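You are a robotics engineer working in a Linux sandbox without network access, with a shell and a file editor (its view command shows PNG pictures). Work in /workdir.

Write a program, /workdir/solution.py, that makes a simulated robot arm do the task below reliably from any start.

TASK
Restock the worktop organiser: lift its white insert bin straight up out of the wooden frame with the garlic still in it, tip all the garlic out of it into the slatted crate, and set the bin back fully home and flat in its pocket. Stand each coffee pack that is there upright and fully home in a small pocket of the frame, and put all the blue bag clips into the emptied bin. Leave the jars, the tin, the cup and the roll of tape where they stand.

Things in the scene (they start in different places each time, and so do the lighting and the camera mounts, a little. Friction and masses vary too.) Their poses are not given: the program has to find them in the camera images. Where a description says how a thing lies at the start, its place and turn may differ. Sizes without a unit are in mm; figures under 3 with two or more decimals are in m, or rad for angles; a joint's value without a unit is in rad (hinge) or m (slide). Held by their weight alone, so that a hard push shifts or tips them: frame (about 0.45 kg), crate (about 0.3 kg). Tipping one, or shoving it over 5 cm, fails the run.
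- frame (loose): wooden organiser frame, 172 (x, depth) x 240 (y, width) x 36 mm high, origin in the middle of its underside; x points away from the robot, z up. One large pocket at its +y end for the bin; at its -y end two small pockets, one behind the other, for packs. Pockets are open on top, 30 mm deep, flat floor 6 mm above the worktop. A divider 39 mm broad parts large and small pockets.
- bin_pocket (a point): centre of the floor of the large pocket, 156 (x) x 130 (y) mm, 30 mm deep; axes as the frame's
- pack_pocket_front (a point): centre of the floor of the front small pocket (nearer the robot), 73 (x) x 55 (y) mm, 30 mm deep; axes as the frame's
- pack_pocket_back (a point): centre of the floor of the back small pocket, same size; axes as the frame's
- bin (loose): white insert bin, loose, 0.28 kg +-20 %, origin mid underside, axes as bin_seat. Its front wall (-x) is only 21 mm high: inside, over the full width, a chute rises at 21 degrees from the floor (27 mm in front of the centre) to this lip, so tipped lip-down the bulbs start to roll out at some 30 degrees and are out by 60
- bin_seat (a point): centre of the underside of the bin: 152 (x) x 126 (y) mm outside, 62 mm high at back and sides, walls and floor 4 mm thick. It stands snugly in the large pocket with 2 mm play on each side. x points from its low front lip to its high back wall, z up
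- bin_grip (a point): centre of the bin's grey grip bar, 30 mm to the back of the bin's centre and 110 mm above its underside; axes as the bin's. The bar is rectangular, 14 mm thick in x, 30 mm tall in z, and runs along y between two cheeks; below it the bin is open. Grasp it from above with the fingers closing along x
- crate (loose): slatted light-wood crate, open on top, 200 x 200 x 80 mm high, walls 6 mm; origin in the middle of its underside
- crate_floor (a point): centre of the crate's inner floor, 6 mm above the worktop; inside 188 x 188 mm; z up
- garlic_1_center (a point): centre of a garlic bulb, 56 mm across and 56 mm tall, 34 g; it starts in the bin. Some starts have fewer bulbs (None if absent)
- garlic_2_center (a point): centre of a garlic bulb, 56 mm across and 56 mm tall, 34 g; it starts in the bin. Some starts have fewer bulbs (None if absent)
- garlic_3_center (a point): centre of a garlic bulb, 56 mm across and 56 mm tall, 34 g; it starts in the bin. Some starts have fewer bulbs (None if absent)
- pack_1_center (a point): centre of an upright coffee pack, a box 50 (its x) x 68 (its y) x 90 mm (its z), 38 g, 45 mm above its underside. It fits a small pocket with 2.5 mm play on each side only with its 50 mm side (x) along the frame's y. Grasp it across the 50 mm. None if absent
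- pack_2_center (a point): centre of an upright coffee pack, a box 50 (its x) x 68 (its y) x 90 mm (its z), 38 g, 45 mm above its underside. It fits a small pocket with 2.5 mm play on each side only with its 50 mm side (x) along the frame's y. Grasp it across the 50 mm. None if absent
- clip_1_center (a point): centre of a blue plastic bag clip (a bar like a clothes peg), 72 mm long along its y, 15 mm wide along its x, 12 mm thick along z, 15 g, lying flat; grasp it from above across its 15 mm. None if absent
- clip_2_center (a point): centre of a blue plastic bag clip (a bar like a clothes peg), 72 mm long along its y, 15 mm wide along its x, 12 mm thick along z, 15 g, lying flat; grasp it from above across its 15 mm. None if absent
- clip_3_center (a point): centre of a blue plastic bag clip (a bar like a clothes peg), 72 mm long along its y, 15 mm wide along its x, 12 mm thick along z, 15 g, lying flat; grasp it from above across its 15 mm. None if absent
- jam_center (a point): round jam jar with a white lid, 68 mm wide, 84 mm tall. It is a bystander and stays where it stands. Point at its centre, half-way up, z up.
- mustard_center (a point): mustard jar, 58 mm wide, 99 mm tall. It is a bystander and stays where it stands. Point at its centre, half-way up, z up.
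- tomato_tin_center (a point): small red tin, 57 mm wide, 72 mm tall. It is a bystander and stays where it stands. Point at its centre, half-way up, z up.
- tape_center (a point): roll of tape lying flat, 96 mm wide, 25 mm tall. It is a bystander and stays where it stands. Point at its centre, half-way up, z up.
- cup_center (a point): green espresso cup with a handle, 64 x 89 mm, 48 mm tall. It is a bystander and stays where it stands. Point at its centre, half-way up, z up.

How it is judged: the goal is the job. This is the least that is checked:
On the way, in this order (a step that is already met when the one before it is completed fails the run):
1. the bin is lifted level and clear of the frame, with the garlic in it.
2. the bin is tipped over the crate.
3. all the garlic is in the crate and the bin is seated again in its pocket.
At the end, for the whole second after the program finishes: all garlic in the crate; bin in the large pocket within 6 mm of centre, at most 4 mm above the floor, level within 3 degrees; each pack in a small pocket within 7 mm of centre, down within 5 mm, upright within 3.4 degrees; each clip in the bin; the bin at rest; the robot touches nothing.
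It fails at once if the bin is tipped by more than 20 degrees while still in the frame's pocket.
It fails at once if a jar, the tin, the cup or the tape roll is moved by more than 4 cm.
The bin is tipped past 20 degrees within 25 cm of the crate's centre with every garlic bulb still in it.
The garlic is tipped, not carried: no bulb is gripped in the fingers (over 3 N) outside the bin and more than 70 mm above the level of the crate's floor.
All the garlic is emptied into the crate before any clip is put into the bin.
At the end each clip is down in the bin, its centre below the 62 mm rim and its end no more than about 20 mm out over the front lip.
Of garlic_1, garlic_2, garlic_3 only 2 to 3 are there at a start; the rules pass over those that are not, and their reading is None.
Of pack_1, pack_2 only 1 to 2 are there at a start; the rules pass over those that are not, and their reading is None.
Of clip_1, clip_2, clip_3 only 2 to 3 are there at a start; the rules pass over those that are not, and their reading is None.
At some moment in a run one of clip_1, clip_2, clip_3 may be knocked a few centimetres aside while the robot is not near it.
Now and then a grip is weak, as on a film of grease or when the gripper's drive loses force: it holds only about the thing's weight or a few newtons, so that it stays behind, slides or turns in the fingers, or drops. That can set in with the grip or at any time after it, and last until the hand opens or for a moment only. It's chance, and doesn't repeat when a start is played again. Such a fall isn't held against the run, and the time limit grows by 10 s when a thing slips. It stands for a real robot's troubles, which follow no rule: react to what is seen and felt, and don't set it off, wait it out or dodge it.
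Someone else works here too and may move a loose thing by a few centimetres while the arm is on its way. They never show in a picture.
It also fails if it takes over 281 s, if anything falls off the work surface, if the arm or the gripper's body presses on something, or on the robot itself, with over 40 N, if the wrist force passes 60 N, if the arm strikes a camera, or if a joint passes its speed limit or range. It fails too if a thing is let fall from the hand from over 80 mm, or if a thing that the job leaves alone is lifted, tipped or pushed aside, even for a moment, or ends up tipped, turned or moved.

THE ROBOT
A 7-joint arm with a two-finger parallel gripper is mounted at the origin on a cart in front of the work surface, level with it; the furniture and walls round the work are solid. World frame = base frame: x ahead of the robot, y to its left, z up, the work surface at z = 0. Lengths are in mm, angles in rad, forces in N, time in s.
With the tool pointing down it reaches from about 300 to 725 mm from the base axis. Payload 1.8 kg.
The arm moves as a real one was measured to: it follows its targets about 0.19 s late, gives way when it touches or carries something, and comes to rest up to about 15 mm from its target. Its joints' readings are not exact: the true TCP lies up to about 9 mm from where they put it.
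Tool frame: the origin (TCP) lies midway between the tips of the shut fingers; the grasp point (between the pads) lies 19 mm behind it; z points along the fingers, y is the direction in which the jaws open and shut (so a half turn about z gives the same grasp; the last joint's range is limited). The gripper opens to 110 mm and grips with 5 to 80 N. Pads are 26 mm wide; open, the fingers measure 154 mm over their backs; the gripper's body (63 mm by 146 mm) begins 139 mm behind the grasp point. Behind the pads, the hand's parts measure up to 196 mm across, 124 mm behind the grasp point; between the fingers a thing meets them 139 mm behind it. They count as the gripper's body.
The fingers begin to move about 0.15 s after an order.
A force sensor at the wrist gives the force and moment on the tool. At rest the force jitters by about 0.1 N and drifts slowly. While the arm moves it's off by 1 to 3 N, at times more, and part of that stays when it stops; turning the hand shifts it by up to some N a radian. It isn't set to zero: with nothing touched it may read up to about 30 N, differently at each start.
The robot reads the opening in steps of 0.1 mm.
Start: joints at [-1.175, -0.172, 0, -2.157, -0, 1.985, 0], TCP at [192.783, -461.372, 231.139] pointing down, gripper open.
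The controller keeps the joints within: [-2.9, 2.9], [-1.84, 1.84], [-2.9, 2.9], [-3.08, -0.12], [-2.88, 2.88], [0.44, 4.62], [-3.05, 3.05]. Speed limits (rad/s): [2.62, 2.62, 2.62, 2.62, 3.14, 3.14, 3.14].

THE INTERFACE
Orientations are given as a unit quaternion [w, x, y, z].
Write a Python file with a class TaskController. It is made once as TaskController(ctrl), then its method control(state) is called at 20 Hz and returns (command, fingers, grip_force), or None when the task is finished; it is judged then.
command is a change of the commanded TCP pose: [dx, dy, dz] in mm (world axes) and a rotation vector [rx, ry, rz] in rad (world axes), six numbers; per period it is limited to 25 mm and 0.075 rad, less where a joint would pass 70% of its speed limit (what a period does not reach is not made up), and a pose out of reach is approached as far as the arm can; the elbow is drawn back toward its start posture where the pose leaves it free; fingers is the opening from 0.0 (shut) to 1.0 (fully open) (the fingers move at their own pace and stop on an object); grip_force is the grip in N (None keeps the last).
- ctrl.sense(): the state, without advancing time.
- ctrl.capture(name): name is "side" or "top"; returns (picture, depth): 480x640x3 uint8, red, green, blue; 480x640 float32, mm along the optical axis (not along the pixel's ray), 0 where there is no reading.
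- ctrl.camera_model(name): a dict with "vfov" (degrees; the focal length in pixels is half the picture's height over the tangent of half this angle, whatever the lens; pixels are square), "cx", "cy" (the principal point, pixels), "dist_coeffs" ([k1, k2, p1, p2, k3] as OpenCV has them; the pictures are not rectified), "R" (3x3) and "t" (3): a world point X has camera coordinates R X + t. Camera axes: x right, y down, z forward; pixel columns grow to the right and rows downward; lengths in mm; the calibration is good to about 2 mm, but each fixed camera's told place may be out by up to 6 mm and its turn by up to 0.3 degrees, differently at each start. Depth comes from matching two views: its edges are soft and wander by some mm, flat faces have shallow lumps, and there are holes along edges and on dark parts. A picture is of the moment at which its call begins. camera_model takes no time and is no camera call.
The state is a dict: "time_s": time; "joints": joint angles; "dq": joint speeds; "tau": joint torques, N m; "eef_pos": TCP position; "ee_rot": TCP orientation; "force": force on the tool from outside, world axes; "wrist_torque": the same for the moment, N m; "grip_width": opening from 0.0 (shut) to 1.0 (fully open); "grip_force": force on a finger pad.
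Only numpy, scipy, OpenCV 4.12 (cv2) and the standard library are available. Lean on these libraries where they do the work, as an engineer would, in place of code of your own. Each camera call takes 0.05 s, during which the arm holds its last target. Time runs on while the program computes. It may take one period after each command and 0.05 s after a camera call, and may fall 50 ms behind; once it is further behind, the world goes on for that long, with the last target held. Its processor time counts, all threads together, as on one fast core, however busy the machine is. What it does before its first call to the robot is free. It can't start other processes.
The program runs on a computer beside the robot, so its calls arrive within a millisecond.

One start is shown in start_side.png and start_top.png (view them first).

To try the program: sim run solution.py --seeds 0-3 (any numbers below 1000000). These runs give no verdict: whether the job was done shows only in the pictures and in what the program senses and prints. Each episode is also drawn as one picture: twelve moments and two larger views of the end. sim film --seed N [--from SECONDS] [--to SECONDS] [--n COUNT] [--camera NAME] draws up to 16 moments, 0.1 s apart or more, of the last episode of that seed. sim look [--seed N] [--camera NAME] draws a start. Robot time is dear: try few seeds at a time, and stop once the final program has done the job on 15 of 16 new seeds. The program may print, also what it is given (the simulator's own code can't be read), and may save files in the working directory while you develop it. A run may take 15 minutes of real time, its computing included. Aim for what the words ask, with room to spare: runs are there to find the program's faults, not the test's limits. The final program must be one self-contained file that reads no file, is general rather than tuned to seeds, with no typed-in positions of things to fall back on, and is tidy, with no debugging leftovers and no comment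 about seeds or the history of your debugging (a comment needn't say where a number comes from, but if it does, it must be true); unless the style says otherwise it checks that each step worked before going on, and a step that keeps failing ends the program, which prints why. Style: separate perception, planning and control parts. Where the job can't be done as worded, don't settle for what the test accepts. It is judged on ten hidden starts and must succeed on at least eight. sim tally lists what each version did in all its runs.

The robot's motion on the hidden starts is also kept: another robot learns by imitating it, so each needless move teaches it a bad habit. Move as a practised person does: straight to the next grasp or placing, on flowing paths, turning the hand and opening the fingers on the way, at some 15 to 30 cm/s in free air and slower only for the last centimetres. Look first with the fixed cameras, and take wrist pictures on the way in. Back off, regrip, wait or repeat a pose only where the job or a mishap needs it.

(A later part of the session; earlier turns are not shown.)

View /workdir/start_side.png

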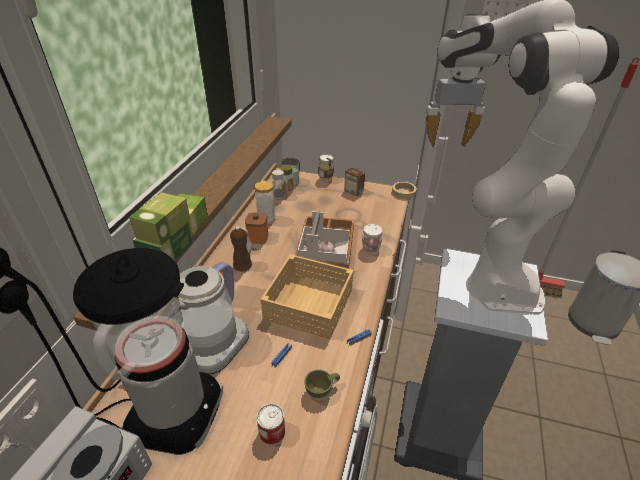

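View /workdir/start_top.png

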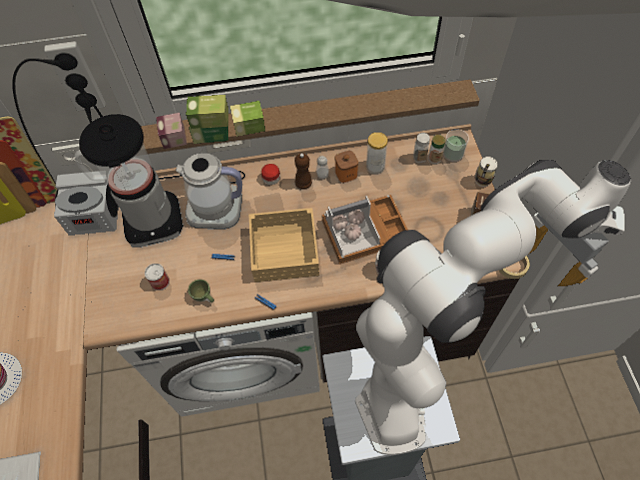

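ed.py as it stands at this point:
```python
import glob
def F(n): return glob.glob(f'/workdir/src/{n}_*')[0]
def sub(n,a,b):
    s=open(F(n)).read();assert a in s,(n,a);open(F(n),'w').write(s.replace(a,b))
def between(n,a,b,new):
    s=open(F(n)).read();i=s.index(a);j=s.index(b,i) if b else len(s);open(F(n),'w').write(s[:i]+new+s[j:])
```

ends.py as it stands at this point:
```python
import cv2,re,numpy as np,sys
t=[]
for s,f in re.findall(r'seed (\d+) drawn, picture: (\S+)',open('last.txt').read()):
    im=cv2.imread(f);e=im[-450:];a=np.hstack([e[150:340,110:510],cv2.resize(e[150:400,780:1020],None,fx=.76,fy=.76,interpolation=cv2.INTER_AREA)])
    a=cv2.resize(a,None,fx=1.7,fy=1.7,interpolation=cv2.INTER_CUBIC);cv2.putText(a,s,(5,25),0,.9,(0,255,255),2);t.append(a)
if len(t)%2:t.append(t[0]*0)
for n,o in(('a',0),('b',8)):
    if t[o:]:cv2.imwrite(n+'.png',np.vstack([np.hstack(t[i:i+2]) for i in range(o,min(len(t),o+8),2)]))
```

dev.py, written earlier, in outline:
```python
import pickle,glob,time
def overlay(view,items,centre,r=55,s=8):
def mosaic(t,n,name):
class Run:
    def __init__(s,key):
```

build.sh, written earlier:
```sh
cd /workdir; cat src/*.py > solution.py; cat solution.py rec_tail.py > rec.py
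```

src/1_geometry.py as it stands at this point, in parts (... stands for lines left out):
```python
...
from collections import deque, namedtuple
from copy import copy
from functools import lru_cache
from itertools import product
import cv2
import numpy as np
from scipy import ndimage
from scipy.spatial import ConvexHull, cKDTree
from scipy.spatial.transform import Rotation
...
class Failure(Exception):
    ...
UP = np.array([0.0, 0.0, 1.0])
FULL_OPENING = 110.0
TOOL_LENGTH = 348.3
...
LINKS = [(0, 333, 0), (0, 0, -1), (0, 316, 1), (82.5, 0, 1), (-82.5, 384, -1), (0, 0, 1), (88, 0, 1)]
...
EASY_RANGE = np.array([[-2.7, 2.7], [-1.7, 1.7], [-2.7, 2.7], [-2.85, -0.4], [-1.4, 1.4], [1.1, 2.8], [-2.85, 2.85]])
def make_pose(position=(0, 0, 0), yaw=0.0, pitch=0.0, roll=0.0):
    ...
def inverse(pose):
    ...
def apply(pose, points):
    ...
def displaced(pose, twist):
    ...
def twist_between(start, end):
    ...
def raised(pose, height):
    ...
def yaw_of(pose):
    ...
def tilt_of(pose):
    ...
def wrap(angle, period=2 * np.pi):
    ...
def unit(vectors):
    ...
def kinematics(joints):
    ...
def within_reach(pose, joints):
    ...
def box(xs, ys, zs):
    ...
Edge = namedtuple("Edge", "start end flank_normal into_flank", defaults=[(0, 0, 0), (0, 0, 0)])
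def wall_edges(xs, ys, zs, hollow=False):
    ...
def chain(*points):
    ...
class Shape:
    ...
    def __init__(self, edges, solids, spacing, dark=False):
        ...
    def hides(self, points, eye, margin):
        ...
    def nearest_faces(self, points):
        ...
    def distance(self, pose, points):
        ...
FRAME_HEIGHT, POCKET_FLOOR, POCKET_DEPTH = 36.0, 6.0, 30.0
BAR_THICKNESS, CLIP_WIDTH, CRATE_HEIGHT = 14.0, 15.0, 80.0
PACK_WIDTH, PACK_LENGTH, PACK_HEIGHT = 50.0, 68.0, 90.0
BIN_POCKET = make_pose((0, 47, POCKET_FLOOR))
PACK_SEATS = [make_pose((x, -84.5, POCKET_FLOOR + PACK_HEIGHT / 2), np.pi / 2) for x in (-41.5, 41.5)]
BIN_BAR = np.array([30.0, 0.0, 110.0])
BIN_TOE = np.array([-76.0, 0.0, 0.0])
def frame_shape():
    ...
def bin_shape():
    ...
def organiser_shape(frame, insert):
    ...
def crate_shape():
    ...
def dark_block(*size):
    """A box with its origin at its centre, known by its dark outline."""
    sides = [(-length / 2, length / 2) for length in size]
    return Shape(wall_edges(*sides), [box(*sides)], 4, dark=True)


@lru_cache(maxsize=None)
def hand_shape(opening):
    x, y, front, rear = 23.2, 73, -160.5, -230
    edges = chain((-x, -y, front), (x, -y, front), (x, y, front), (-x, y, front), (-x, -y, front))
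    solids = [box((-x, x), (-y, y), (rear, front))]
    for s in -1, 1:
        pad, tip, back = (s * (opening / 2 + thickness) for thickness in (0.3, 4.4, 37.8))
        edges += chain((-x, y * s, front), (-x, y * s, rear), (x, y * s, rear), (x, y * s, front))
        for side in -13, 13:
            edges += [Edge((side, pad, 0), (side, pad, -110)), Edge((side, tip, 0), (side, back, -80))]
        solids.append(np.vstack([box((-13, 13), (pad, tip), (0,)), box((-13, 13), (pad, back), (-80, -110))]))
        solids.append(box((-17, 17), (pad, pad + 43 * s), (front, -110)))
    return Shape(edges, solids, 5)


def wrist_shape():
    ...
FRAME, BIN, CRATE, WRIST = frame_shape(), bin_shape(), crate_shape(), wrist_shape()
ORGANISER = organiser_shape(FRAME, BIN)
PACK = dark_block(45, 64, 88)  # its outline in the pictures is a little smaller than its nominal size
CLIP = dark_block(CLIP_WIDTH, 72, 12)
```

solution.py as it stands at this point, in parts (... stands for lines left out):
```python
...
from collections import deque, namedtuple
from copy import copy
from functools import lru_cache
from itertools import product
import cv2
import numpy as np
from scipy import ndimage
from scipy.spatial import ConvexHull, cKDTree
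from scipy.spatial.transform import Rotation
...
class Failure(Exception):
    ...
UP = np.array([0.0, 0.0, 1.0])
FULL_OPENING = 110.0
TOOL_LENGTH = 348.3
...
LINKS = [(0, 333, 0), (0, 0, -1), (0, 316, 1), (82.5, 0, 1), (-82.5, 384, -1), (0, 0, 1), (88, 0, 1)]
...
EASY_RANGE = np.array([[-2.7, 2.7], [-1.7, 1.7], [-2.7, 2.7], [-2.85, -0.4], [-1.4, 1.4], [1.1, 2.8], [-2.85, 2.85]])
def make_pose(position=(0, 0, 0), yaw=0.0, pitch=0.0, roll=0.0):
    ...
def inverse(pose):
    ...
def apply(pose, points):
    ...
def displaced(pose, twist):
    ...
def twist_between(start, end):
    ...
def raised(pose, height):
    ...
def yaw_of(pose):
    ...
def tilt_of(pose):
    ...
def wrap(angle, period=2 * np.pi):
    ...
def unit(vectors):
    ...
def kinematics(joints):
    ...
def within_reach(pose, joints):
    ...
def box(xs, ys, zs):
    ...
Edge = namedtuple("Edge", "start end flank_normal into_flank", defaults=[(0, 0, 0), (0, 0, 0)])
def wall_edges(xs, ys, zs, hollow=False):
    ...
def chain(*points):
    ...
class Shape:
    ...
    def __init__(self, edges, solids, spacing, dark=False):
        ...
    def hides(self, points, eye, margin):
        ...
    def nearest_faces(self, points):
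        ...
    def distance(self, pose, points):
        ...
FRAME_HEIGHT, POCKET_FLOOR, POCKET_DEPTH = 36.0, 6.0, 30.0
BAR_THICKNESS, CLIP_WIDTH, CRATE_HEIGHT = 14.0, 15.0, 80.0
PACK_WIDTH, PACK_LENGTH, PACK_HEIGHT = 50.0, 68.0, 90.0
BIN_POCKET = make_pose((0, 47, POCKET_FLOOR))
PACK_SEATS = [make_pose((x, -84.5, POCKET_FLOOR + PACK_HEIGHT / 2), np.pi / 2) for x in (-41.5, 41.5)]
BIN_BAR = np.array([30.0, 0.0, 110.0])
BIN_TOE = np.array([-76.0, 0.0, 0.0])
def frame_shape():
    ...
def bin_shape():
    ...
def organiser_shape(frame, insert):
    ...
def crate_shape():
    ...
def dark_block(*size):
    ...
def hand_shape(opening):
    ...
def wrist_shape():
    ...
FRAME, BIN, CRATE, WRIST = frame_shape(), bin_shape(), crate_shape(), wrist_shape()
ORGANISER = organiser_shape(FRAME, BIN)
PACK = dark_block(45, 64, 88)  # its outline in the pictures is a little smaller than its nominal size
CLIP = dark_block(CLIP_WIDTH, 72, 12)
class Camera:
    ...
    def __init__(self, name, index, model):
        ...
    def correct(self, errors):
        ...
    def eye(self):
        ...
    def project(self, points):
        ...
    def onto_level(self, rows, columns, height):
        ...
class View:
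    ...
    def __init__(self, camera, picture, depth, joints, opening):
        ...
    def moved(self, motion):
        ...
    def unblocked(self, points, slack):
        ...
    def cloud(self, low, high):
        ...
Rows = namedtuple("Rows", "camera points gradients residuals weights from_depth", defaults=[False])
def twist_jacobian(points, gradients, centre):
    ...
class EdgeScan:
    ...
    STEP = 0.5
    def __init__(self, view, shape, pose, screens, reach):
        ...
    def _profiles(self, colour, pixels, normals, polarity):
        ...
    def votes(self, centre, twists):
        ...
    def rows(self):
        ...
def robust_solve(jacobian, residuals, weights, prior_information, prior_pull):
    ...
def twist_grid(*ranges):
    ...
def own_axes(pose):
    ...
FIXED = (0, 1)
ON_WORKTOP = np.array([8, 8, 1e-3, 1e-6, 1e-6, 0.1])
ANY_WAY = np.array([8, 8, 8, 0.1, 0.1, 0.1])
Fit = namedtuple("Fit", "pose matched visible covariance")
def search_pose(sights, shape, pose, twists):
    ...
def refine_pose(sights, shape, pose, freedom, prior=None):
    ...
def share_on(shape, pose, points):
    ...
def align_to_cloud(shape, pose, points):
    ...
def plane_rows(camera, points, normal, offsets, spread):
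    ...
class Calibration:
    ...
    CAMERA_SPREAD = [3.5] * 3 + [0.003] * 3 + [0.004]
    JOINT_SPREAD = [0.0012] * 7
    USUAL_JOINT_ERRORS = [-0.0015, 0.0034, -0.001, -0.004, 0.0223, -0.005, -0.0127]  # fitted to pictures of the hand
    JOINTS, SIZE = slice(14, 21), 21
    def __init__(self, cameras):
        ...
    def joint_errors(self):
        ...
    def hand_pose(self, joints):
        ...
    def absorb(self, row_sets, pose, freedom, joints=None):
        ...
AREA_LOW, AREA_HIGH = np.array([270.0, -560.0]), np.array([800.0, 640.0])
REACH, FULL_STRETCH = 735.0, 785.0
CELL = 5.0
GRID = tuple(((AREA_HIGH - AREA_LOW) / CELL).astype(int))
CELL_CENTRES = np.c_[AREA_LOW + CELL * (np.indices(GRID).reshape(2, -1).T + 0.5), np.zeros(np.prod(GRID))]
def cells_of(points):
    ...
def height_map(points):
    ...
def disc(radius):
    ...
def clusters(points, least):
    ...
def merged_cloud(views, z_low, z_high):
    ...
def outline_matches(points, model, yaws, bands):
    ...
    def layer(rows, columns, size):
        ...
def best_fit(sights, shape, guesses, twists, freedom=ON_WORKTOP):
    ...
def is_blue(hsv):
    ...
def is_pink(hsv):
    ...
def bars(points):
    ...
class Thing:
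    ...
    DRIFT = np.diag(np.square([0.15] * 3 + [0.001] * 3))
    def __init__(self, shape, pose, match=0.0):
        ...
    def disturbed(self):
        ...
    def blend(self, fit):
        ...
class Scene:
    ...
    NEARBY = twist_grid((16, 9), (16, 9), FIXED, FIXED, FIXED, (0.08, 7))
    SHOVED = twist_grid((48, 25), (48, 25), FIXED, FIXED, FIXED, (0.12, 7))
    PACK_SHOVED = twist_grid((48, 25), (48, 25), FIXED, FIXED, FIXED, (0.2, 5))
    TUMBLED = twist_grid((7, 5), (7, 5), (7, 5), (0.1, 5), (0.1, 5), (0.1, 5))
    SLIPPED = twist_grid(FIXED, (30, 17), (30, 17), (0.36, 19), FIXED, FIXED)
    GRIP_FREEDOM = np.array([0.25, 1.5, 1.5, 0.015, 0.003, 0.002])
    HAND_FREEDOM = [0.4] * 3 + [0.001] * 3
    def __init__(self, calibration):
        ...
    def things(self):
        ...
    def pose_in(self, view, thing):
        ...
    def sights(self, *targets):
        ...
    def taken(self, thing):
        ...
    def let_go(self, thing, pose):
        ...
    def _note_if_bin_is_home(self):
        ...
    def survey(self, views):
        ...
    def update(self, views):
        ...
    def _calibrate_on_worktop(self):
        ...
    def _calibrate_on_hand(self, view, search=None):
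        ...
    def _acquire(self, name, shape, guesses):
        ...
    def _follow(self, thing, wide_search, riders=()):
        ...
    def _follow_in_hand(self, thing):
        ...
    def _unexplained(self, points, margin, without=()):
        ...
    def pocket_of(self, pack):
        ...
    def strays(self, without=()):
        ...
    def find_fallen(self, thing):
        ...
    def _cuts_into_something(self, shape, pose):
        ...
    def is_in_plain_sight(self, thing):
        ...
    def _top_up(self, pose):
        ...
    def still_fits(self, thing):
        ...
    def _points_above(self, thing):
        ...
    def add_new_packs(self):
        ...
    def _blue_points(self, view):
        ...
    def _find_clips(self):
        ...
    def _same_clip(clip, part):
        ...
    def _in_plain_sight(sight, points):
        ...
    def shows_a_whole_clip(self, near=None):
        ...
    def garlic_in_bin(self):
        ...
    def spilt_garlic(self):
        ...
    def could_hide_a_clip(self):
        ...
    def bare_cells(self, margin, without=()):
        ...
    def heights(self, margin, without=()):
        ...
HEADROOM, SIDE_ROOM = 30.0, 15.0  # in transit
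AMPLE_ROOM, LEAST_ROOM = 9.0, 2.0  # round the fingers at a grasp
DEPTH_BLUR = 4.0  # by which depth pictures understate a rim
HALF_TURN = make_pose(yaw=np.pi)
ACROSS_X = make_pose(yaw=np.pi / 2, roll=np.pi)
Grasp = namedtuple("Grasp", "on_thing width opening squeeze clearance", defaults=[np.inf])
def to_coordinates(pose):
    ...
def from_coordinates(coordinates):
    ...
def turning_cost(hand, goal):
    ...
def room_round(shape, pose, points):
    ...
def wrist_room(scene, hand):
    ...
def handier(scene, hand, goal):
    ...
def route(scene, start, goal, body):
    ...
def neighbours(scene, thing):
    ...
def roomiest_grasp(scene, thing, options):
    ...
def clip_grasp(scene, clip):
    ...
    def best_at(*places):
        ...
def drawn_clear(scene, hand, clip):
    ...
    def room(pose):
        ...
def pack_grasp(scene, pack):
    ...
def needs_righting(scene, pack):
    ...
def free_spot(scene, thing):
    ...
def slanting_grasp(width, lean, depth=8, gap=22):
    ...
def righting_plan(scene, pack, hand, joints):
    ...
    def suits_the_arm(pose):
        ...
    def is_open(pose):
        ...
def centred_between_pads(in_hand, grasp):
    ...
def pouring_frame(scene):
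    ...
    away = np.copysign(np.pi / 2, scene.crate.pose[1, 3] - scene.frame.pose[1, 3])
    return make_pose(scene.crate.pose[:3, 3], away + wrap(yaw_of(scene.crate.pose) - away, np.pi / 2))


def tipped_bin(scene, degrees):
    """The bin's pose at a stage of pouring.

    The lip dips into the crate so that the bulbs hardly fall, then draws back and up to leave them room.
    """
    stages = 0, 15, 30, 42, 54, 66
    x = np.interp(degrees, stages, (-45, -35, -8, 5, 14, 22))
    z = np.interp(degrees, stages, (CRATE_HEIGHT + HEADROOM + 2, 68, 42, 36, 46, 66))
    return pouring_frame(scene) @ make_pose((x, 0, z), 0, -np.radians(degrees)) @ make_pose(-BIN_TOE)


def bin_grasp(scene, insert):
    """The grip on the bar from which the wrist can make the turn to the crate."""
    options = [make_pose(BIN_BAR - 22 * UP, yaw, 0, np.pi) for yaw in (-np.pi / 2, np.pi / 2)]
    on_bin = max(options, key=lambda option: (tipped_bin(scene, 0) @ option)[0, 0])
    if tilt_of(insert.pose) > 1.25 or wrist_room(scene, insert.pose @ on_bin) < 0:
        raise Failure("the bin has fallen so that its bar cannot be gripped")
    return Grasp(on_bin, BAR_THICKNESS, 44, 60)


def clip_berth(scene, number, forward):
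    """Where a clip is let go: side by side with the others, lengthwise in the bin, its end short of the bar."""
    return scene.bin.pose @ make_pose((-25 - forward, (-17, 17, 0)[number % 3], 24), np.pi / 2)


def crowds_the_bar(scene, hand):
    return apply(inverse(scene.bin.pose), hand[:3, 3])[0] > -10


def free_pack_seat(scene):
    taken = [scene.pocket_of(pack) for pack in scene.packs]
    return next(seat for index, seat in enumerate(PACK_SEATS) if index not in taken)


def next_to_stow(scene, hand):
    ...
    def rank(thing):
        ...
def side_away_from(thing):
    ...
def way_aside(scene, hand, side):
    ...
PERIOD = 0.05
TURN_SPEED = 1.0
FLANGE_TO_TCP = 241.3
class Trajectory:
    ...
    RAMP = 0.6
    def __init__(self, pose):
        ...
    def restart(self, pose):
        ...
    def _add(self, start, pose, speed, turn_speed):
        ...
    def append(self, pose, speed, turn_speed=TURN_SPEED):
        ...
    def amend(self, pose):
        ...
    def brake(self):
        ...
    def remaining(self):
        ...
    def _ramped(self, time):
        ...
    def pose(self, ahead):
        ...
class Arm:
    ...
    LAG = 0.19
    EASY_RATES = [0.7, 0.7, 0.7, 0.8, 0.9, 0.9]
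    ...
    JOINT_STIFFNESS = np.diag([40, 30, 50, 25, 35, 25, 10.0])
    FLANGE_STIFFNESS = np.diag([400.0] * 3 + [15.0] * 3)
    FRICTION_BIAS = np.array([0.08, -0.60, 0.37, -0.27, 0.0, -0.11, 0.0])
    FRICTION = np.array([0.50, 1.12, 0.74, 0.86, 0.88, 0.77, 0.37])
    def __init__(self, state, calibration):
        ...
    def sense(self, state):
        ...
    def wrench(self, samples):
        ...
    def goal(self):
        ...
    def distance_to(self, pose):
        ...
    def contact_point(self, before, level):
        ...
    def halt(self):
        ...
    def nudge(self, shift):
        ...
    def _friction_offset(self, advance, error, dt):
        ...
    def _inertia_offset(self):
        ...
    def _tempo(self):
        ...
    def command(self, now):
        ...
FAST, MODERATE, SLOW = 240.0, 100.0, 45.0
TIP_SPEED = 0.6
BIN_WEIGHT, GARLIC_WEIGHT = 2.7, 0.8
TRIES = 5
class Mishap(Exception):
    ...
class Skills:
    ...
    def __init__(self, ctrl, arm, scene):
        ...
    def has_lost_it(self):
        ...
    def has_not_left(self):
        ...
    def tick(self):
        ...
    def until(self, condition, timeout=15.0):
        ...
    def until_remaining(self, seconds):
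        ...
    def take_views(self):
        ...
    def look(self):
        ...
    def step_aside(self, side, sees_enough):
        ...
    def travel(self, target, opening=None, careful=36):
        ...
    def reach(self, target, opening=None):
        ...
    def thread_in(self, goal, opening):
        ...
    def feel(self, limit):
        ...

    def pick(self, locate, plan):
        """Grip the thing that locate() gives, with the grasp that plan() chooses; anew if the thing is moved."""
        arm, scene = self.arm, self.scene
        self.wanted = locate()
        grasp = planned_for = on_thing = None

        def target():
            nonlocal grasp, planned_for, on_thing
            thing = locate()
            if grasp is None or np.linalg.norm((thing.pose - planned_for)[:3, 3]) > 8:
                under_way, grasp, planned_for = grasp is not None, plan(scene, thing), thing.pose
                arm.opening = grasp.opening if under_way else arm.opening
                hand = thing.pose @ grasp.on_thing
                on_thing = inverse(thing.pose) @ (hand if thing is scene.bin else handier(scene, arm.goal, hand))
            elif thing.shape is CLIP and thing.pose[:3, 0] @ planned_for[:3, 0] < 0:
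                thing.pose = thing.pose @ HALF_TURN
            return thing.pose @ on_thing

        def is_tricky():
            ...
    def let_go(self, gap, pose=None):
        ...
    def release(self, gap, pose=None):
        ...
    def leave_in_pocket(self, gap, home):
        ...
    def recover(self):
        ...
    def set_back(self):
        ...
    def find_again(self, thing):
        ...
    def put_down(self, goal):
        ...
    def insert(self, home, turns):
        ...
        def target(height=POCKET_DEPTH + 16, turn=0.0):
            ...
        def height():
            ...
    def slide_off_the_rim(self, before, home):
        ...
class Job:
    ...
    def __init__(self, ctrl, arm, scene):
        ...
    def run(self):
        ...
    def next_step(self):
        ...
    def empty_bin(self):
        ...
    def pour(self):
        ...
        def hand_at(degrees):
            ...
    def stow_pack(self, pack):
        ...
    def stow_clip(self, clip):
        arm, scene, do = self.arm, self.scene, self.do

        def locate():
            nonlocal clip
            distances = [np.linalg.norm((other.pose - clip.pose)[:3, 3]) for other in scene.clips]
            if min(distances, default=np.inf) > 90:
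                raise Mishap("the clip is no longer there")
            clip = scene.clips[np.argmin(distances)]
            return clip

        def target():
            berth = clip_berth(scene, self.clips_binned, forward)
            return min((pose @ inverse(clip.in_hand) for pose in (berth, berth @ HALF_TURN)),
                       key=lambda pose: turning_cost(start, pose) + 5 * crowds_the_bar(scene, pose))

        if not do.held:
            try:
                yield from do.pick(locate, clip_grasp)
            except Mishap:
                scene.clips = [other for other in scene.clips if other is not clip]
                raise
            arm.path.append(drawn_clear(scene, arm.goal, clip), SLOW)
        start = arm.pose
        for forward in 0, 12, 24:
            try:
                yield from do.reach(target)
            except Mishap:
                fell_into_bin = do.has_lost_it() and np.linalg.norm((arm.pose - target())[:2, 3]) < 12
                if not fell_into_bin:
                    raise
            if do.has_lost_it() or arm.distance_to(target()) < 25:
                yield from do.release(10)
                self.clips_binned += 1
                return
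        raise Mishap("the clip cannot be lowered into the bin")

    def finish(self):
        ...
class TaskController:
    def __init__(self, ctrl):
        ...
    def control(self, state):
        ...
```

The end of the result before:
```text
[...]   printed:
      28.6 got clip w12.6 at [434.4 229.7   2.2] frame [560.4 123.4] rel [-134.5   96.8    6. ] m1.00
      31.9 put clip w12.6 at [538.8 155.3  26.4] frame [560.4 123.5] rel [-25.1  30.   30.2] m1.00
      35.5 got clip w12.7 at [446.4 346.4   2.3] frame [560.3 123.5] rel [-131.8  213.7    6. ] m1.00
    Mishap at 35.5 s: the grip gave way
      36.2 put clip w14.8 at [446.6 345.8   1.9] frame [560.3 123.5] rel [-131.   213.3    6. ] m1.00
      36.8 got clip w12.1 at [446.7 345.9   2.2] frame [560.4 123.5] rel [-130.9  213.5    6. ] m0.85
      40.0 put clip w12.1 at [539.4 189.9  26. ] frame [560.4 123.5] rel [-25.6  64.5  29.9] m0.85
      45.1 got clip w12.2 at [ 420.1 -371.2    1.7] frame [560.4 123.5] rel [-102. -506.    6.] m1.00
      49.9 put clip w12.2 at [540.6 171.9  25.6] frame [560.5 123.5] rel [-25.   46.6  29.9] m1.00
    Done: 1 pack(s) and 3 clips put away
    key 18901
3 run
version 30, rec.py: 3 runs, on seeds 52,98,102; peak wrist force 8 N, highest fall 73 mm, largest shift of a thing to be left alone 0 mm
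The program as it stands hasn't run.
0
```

```bash
cd /workdir && cat pour.py; sim tally | tail -12 | cut -c1-200; sim film --seed 102 --from 8.3 --to 11.3 --n 16 --camera top; sim film --seed 98 --from 39.5 --to 42.5 --n 16 --camera side; cat last.txt | grep -i "peaks"
```

```text
import sys,subprocess
s=open('solution.py').read()
s=s.replace("        self.arm.load = BIN_WEIGHT\n","        raise Failure('poured')\n")
for a,b in zip(sys.argv[2::2],sys.argv[3::2]):
    assert a in s,a;s=s.replace(a,b)
open('p.py','w').write(s+'\n#'+sys.argv[1])
subprocess.run(f"sim run p.py --seeds {sys.argv[1]} > last.txt; grep -c 'Stopped: poured' last.txt; sim tally | tail -2 | head -1",shell=True)
version 20, rec.py: 12 runs, on seeds 55,64-74; peak wrist force 12 N, highest fall 117 mm, largest shift of a thing to be left alone 4 mm
version 21, rec.py: 3 runs, on seeds 52,65,72; peak wrist force 8 N, highest fall 107 mm, largest shift of a thing to be left alone 8 mm
version 22, rec.py: 12 runs, on seeds 75-86; peak wrist force 10 N, highest fall 102 mm, largest shift of a thing to be left alone 0 mm
version 23, rec.py: 8 runs, on seeds 65,75,87-92; peak wrist force 9 N, highest fall 98 mm, largest shift of a thing to be left alone 0 mm
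version 24, rec.py: 13 runs, on seeds 52,65,93-103; peak wrist force 10 N, highest fall 122 mm, largest shift of a thing to be left alone 8 mm
version 25, p.py: 1 runs, on seeds 52; peak wrist force 4 N, highest fall 122 mm, largest shift of a thing to be left alone 0 mm
version 26, p.py: 1 runs, on seeds 52; peak wrist force 4 N, highest fall 45 mm, largest shift of a thing to be left alone 0 mm
version 27, p.py: 16 runs, on seeds 54,59,65,76,104-115; peak wrist force 5 N, highest fall 62 mm, largest shift of a thing to be left alone 0 mm
version 28, rec.py: 1 runs, on seeds 52; peak wrist force 8 N, highest fall 42 mm, largest shift of a thing to be left alone 8 mm
version 29, rec.py: 4 runs, on seeds 52,94,98,102; peak wrist force 11 N, highest fall 62 mm, largest shift of a thing to be left alone 0 mm
version 30, rec.py: 3 runs, on seeds 52,98,102; peak wrist force 8 N, highest fall 73 mm, largest shift of a thing to be left alone 0 mm
The program as it stands hasn't run.
picture: /workdir/pics/part_5_102.png
picture: /workdir/pics/part_6_98.png
  peaks (forces smoothed over 0.04 s; joint_speed as a share of its limit): {'wrist_N': 8.13, 'joint_speed': 0.52}; upsets: ['clip_1 knocked at 20.8 s']
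  peaks (forces smoothed over 0.04 s; joint_speed as a share of its limit): {'wrist_N': 8.17, 'joint_speed': 0.52}; upsets: ['crate was moved 30 mm at 6.4 s', 'clip_1 knocked at 42.1 s']
  peaks (forces smoothed over 0.04 s; joint_speed as a share of its limit): {'wrist_N': 8.19, 'joint_speed': 0.49}; upsets: ['crate was moved 26 mm at 7.9 s', 'clip_2 knocked at 10.8 s']
```

View /workdir/pics/part_5_102.png

```bash
cd /workdir && python - <<'E'
import cv2,numpy as np
im=cv2.imread('pics/part_6_98.png');h,w=im.shape[0]//4,im.shape[1]//4
print(h,w)
T=[cv2.resize(im[r*h:r*h+h//2,c*w+int(w*.35):c*w+int(w*.75)],None,fx=3.4,fy=3.4,interpolation=cv2.INTER_CUBIC) for r in range(4) for c in range(4)]
cv2.imwrite('a.png',np.vstack([np.hstack(T[i:i+4]) for i in range(0,16,4)]))
E
```

View /workdir/a.png

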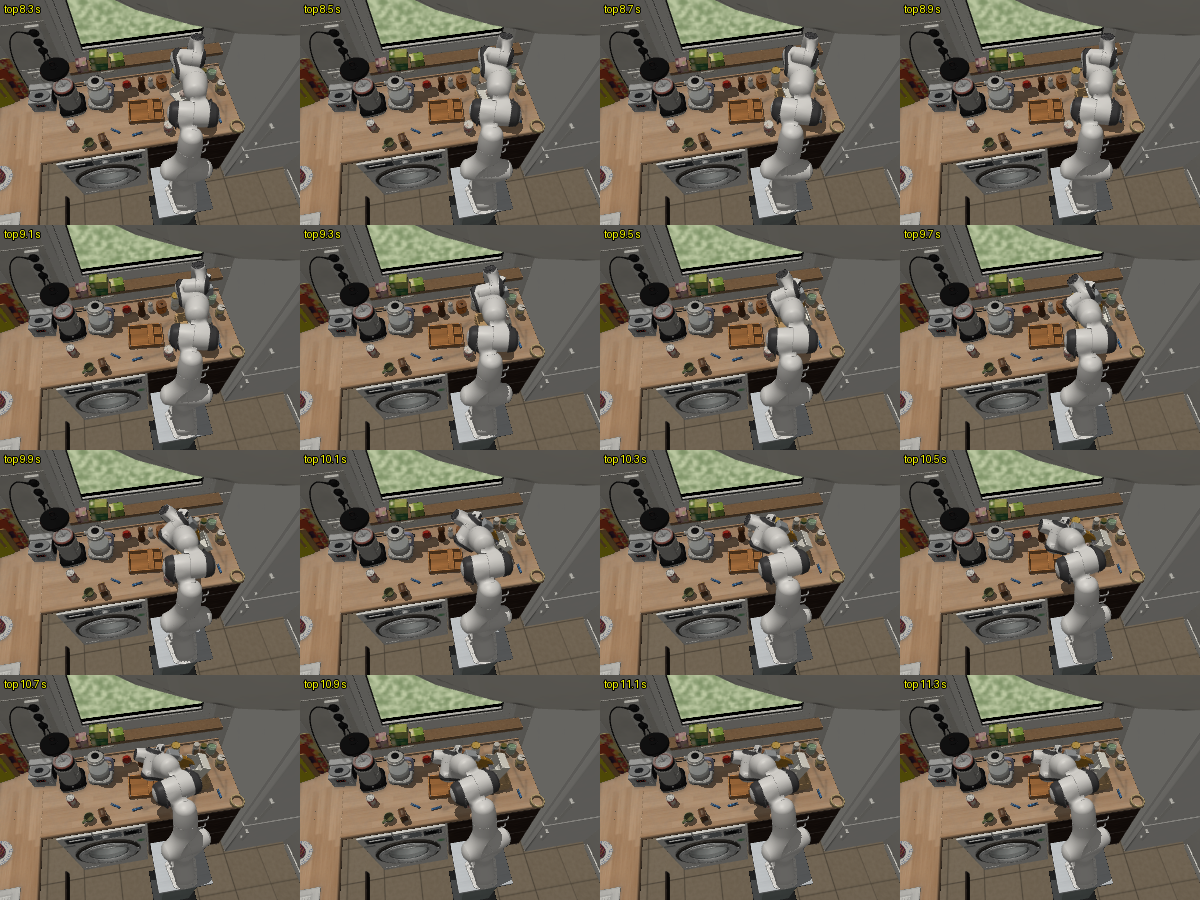

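```text
225 300
```

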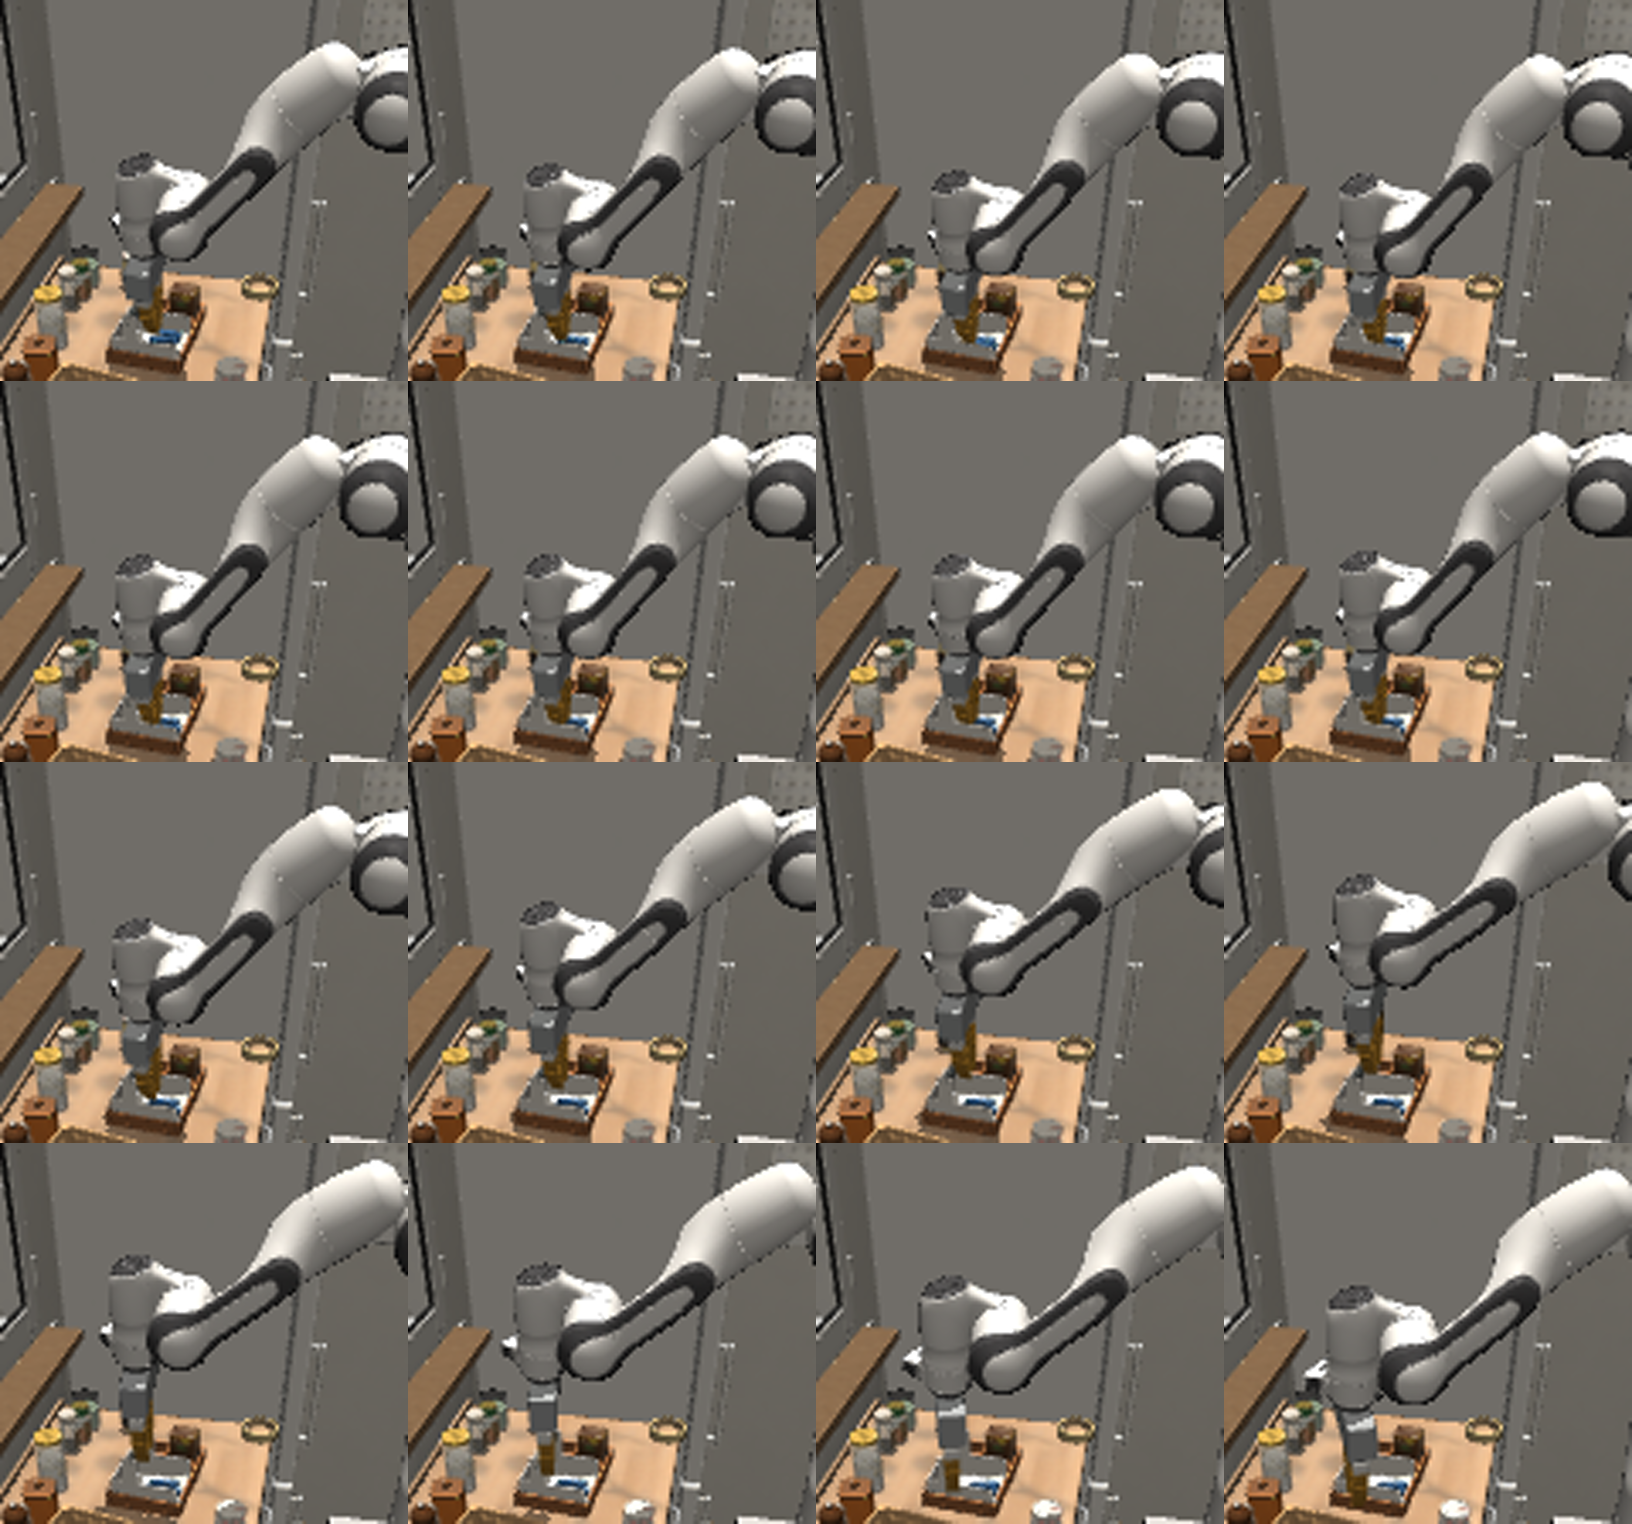

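```bash
cd /workdir && grep -n "^BIN = " -A12 src/1_geometry.py; grep -n "def hand_shape" -A22 src/1_geometry.py; python - <<'E'
from ed import *
sub(4,'''then draws back and up to leave them room.
    """
    stages = 0, 15, 30, 42, 54, 66
    x = np.interp(degrees, stages, (-45, -35, -8, 5, 14, 22))
    z = np.interp(degrees, stages, (CRATE_HEIGHT + HEADROOM + 2, 68, 42, 36, 46, 66))
''','''then draws back to leave them room.
    """
    stages = 0, 15, 30, 42, 54, 66, 76
    x = np.interp(degrees, stages, (-45, -35, -8, 7, 29, 46, 48))
    z = np.interp(degrees, stages, (CRATE_HEIGHT + HEADROOM + 2, 68, 42, 36, 38, 46, 66))
''')
E
sh build.sh; python pour.py 52,98,102,104-112
```

```text
227:def hand_shape(opening):
228-    x, y, front, rear = 23.2, 73, -160.5, -230
229-    edges = chain((-x, -y, front), (x, -y, front), (x, y, front), (-x, y, front), (-x, -y, front))
230-    solids = [box((-x, x), (-y, y), (rear, front))]
231-    for s in -1, 1:
232-        pad, tip, back = (s * (opening / 2 + thickness) for thickness in (0.3, 4.4, 37.8))
233-        edges += chain((-x, y * s, front), (-x, y * s, rear), (x, y * s, rear), (x, y * s, front))
234-        for side in -13, 13:
235-            edges += [Edge((side, pad, 0), (side, pad, -110)), Edge((side, tip, 0), (side, back, -80))]
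236-        solids.append(np.vstack([box((-13, 13), (pad, tip), (0,)), box((-13, 13), (pad, back), (-80, -110))]))
237-        solids.append(box((-17, 17), (pad, pad + 43 * s), (front, -110)))
238-    return Shape(edges, solids, 5)
239-
240-
241-def wrist_shape():
242-    """The gripper's body, the last link, and the handle that sticks out of it on one side."""
243-    body = (-32, 32), (-76, 76), (-230, -158)
244-    link = np.array([(55 * np.cos(a), 55 * np.sin(a), z) for a in np.arange(8) * np.pi / 4 for z in (-430, -230)])
245-    handle = apply(make_pose(yaw=np.pi / 4), box((0, 90), (-25, 25), (-288, -252)))
246-    return Shape(wall_edges(*body), [box(*body), link, handle], 20)
247-
248-
249-FRAME, BIN, CRATE, WRIST = frame_shape(), bin_shape(), crate_shape(), wrist_shape()
12
version 31, p.py: 12 runs, on seeds 52,98,102,104-112; peak wrist force 5 N, highest fall 57 mm, largest shift of a thing to be left alone 0 mm
```

```bash
cd /workdir && python ends.py; python - <<'E'
from ed import *
between(4,'def clip_berth','def free_pack_seat','''def clip_release(scene, hand, clip, number, forward):
    """The hand's pose in the bin for letting a clip go: beside the others, lengthwise if the fingers have room."""
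    berth = make_pose((-25 - forward, (-17, 17, 0)[number % 3], 24), np.pi / 2)
    poses = {yaw: berth @ make_pose(yaw=yaw) @ inverse(clip.in_hand) for yaw in (0, np.pi, 2.7, -2.7, 2.3, -2.3)}

    def cost(yaw):
        room = min(room_round(hand_shape(CLIP_WIDTH), raised(poses[yaw], z), BIN.points) for z in (0, 40, 80))
        return turning_cost(hand, scene.bin.pose @ poses[yaw]) + 2 * abs(np.sin(yaw)) + 8 * (room < LEAST_ROOM)

    return poses[min(poses, key=cost)]


''')
sub(6,'''        def target():
            berth = clip_berth(scene, self.clips_binned, forward)
            return min((pose @ inverse(clip.in_hand) for pose in (berth, berth @ HALF_TURN)),
                       key=lambda pose: turning_cost(start, pose) + 5 * crowds_the_bar(scene, pose))
''','''        def target():
            return scene.bin.pose @ in_bin
''')
sub(6,'''        start = arm.pose
        for forward in 0, 12, 24:
''','''        for forward in 0, 12, 24:
            in_bin = clip_release(scene, arm.pose, clip, self.clips_binned, forward)
''')
E
cat > t12.py <<'E'
from dev import *
s=Run('19062').scene(20)
for pitch,along in (0,0),(0,14),(0,27),(0,38),(.2,27),(-.2,27),(.4,27),(-.4,27),(.2,0),(.4,0):
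  for n in 0,1,2:
    o=[]
    for hy in -1.2,0,1.2:
      for flip in np.eye(4),HALF_TURN:
        on=make_pose((0, along, 10 * abs(pitch) - 3), 0, pitch) @ ACROSS_X@flip
        c=Thing(CLIP,np.eye(4));c.in_hand=inverse(on)
        hand=make_pose((500,200,0),hy,0,np.pi);t=time.time()
        p=clip_release(s,hand,c,n,0);t=time.time()-t
        room = min(room_round(hand_shape(CLIP_WIDTH), raised(p, z), BIN.points) for z in (0, 40, 80))
        o.append(f"{wrap(yaw_of(p@c.in_hand)-np.pi/2):5.1f}/{room:3.0f}/{turning_cost(hand,s.bin.pose@p):.1f}")
    print(pitch,along,n,*o,round(t,3))
E
python t12.py
```

View /workdir/a.png

```text
0 0 0   3.1/ 12/1.1   0.0/ 12/1.1   3.1/ 12/0.1   0.0/ 12/0.1   3.1/ 12/1.3   0.0/ 12/1.3 0.004
0 0 1   3.1/ 12/1.1   0.0/ 12/1.1   3.1/ 12/0.1   0.0/ 12/0.1   3.1/ 12/1.3   0.0/ 12/1.3 0.004
0 0 2   3.1/ 20/1.1   0.0/ 20/1.1   3.1/ 20/0.1   0.0/ 20/0.1   3.1/ 20/1.3   0.0/ 20/1.3 0.004
0 14 0   3.1/ 10/1.1   0.0/ 12/1.1   3.1/ 10/0.1   0.0/ 12/0.1   3.1/ 10/1.3   0.0/ 12/1.3 0.004
0 14 1   3.1/ 10/1.1   0.0/ 12/1.1   3.1/ 10/0.1   0.0/ 12/0.1   3.1/ 10/1.3   0.0/ 12/1.3 0.004
0 14 2   3.1/ 12/1.1   0.0/ 24/1.1   3.1/ 12/0.1   0.0/ 24/0.1   3.1/ 12/1.3   0.0/ 24/1.3 0.004
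0 27 0   3.1/  1/1.1   0.0/ 11/1.1   3.1/  1/0.1   0.0/ 11/0.1   3.1/  1/1.3   0.0/ 11/1.3 0.004
0 27 1   3.1/  1/1.1   0.0/ 11/1.1   3.1/  1/0.1   0.0/ 11/0.1   3.1/  1/1.3   0.0/ 11/1.3 0.004
0 27 2   3.1/  6/1.1   0.0/ 11/1.1   3.1/  6/0.1   0.0/ 11/0.1   3.1/  6/1.3   0.0/ 11/1.3 0.004
0 38 0   3.1/ -3/1.1   0.0/  2/1.1   3.1/ -3/0.1   0.0/  2/0.1   3.1/ -3/1.3   0.0/  2/1.3 0.003
0 38 1   3.1/ -3/1.1   0.0/  2/1.1   3.1/ -3/0.1   0.0/  2/0.1   3.1/ -3/1.3   0.0/  2/1.3 0.004
0 38 2   3.1/ -3/1.1   0.0/  4/1.1   3.1/ -3/0.1   0.0/  4/0.1   3.1/ -3/1.3   0.0/  4/1.3 0.004
0.2 27 0   3.1/ -3/1.1   0.0/ 11/1.1   3.1/ -3/0.1   0.0/ 11/0.1   3.1/ -3/1.3   0.0/ 11/1.3 0.004
0.2 27 1   3.1/  4/1.1   0.0/  2/1.1   3.1/  4/0.1   0.0/  2/0.1   3.1/  4/1.3   0.0/  2/1.3 0.004
0.2 27 2   2.7/  4/0.7   0.0/ 11/1.1   2.7/  4/0.5   0.0/ 11/0.1   2.7/  4/1.7   0.0/ 11/1.3 0.004
-0.2 27 0   3.1/  4/1.1  -2.7/  3/1.6   3.1/  4/0.1  -2.7/  3/2.8   3.1/  4/1.3  -2.7/  3/4.0 0.004
-0.2 27 1   3.1/ -3/1.1   0.0/ 11/1.1   3.1/ -3/0.1   0.0/ 11/0.1   3.1/ -3/1.3   0.0/ 11/1.3 0.004
-0.2 27 2  -2.7/  4/1.6   0.0/ 11/1.1  -2.7/  4/0.4   0.0/ 11/0.1  -2.7/  4/0.8   0.0/ 11/1.3 0.004
0.4 27 0   3.1/ -5/1.1   0.0/ 11/1.1   3.1/ -5/0.1   0.0/ 11/0.1   3.1/ -5/1.3   0.0/ 11/1.3 0.004
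0.4 27 1   2.7/  8/0.7   0.0/ -5/1.1   2.7/  8/0.5   0.0/ -5/0.1   2.7/  8/1.7   0.0/ -5/1.3 0.004
0.4 27 2   3.1/ -3/1.1   0.0/  4/1.1   3.1/ -3/0.1   0.0/  4/0.1   3.1/ -3/1.3   0.0/  4/1.3 0.004
-0.4 27 0  -2.7/  8/1.6  -2.7/  8/1.6  -2.7/  8/0.4  -2.7/  8/2.8  -2.7/  8/0.8  -2.7/  8/4.0 0.004
-0.4 27 1   3.1/ -5/1.1   0.0/ 11/1.1   3.1/ -5/0.1   0.0/ 11/0.1   3.1/ -5/1.3   0.0/ 11/1.3 0.004
-0.4 27 2   3.1/ -3/1.1   0.0/  4/1.1   3.1/ -3/0.1   0.0/  4/0.1   3.1/ -3/1.3   0.0/  4/1.3 0.004
0.2 0 0   2.7/  3/0.7   0.0/ 20/1.1   2.7/  3/0.5   0.0/ 20/0.1   2.7/  3/1.7   0.0/ 20/1.3 0.004
0.2 0 1   3.1/ 20/1.1   2.3/ 16/3.4   3.1/ 20/0.1   2.3/ 16/2.2   3.1/ 20/1.3   2.3/ 16/1.0 0.004
0.2 0 2   3.1/ 16/1.1   0.0/ 16/1.1   3.1/ 16/0.1   0.0/ 16/0.1   3.1/ 16/1.3   0.0/ 16/1.3 0.004
0.4 0 0   3.1/ -5/1.1   0.0/ 16/1.1   3.1/ -5/0.1   0.0/ 16/0.1   3.1/ -5/1.3   0.0/ 16/1.3 0.004
0.4 0 1   3.1/ 16/1.1   2.3/ 21/3.4   3.1/ 16/0.1   2.3/ 21/2.2   3.1/ 16/1.3   2.3/ 21/1.0 0.004
0.4 0 2   3.1/  4/1.1   0.0/  4/1.1   3.1/  4/0.1   0.0/  4/0.1   3.1/  4/1.3   0.0/  4/1.3 0.004
```

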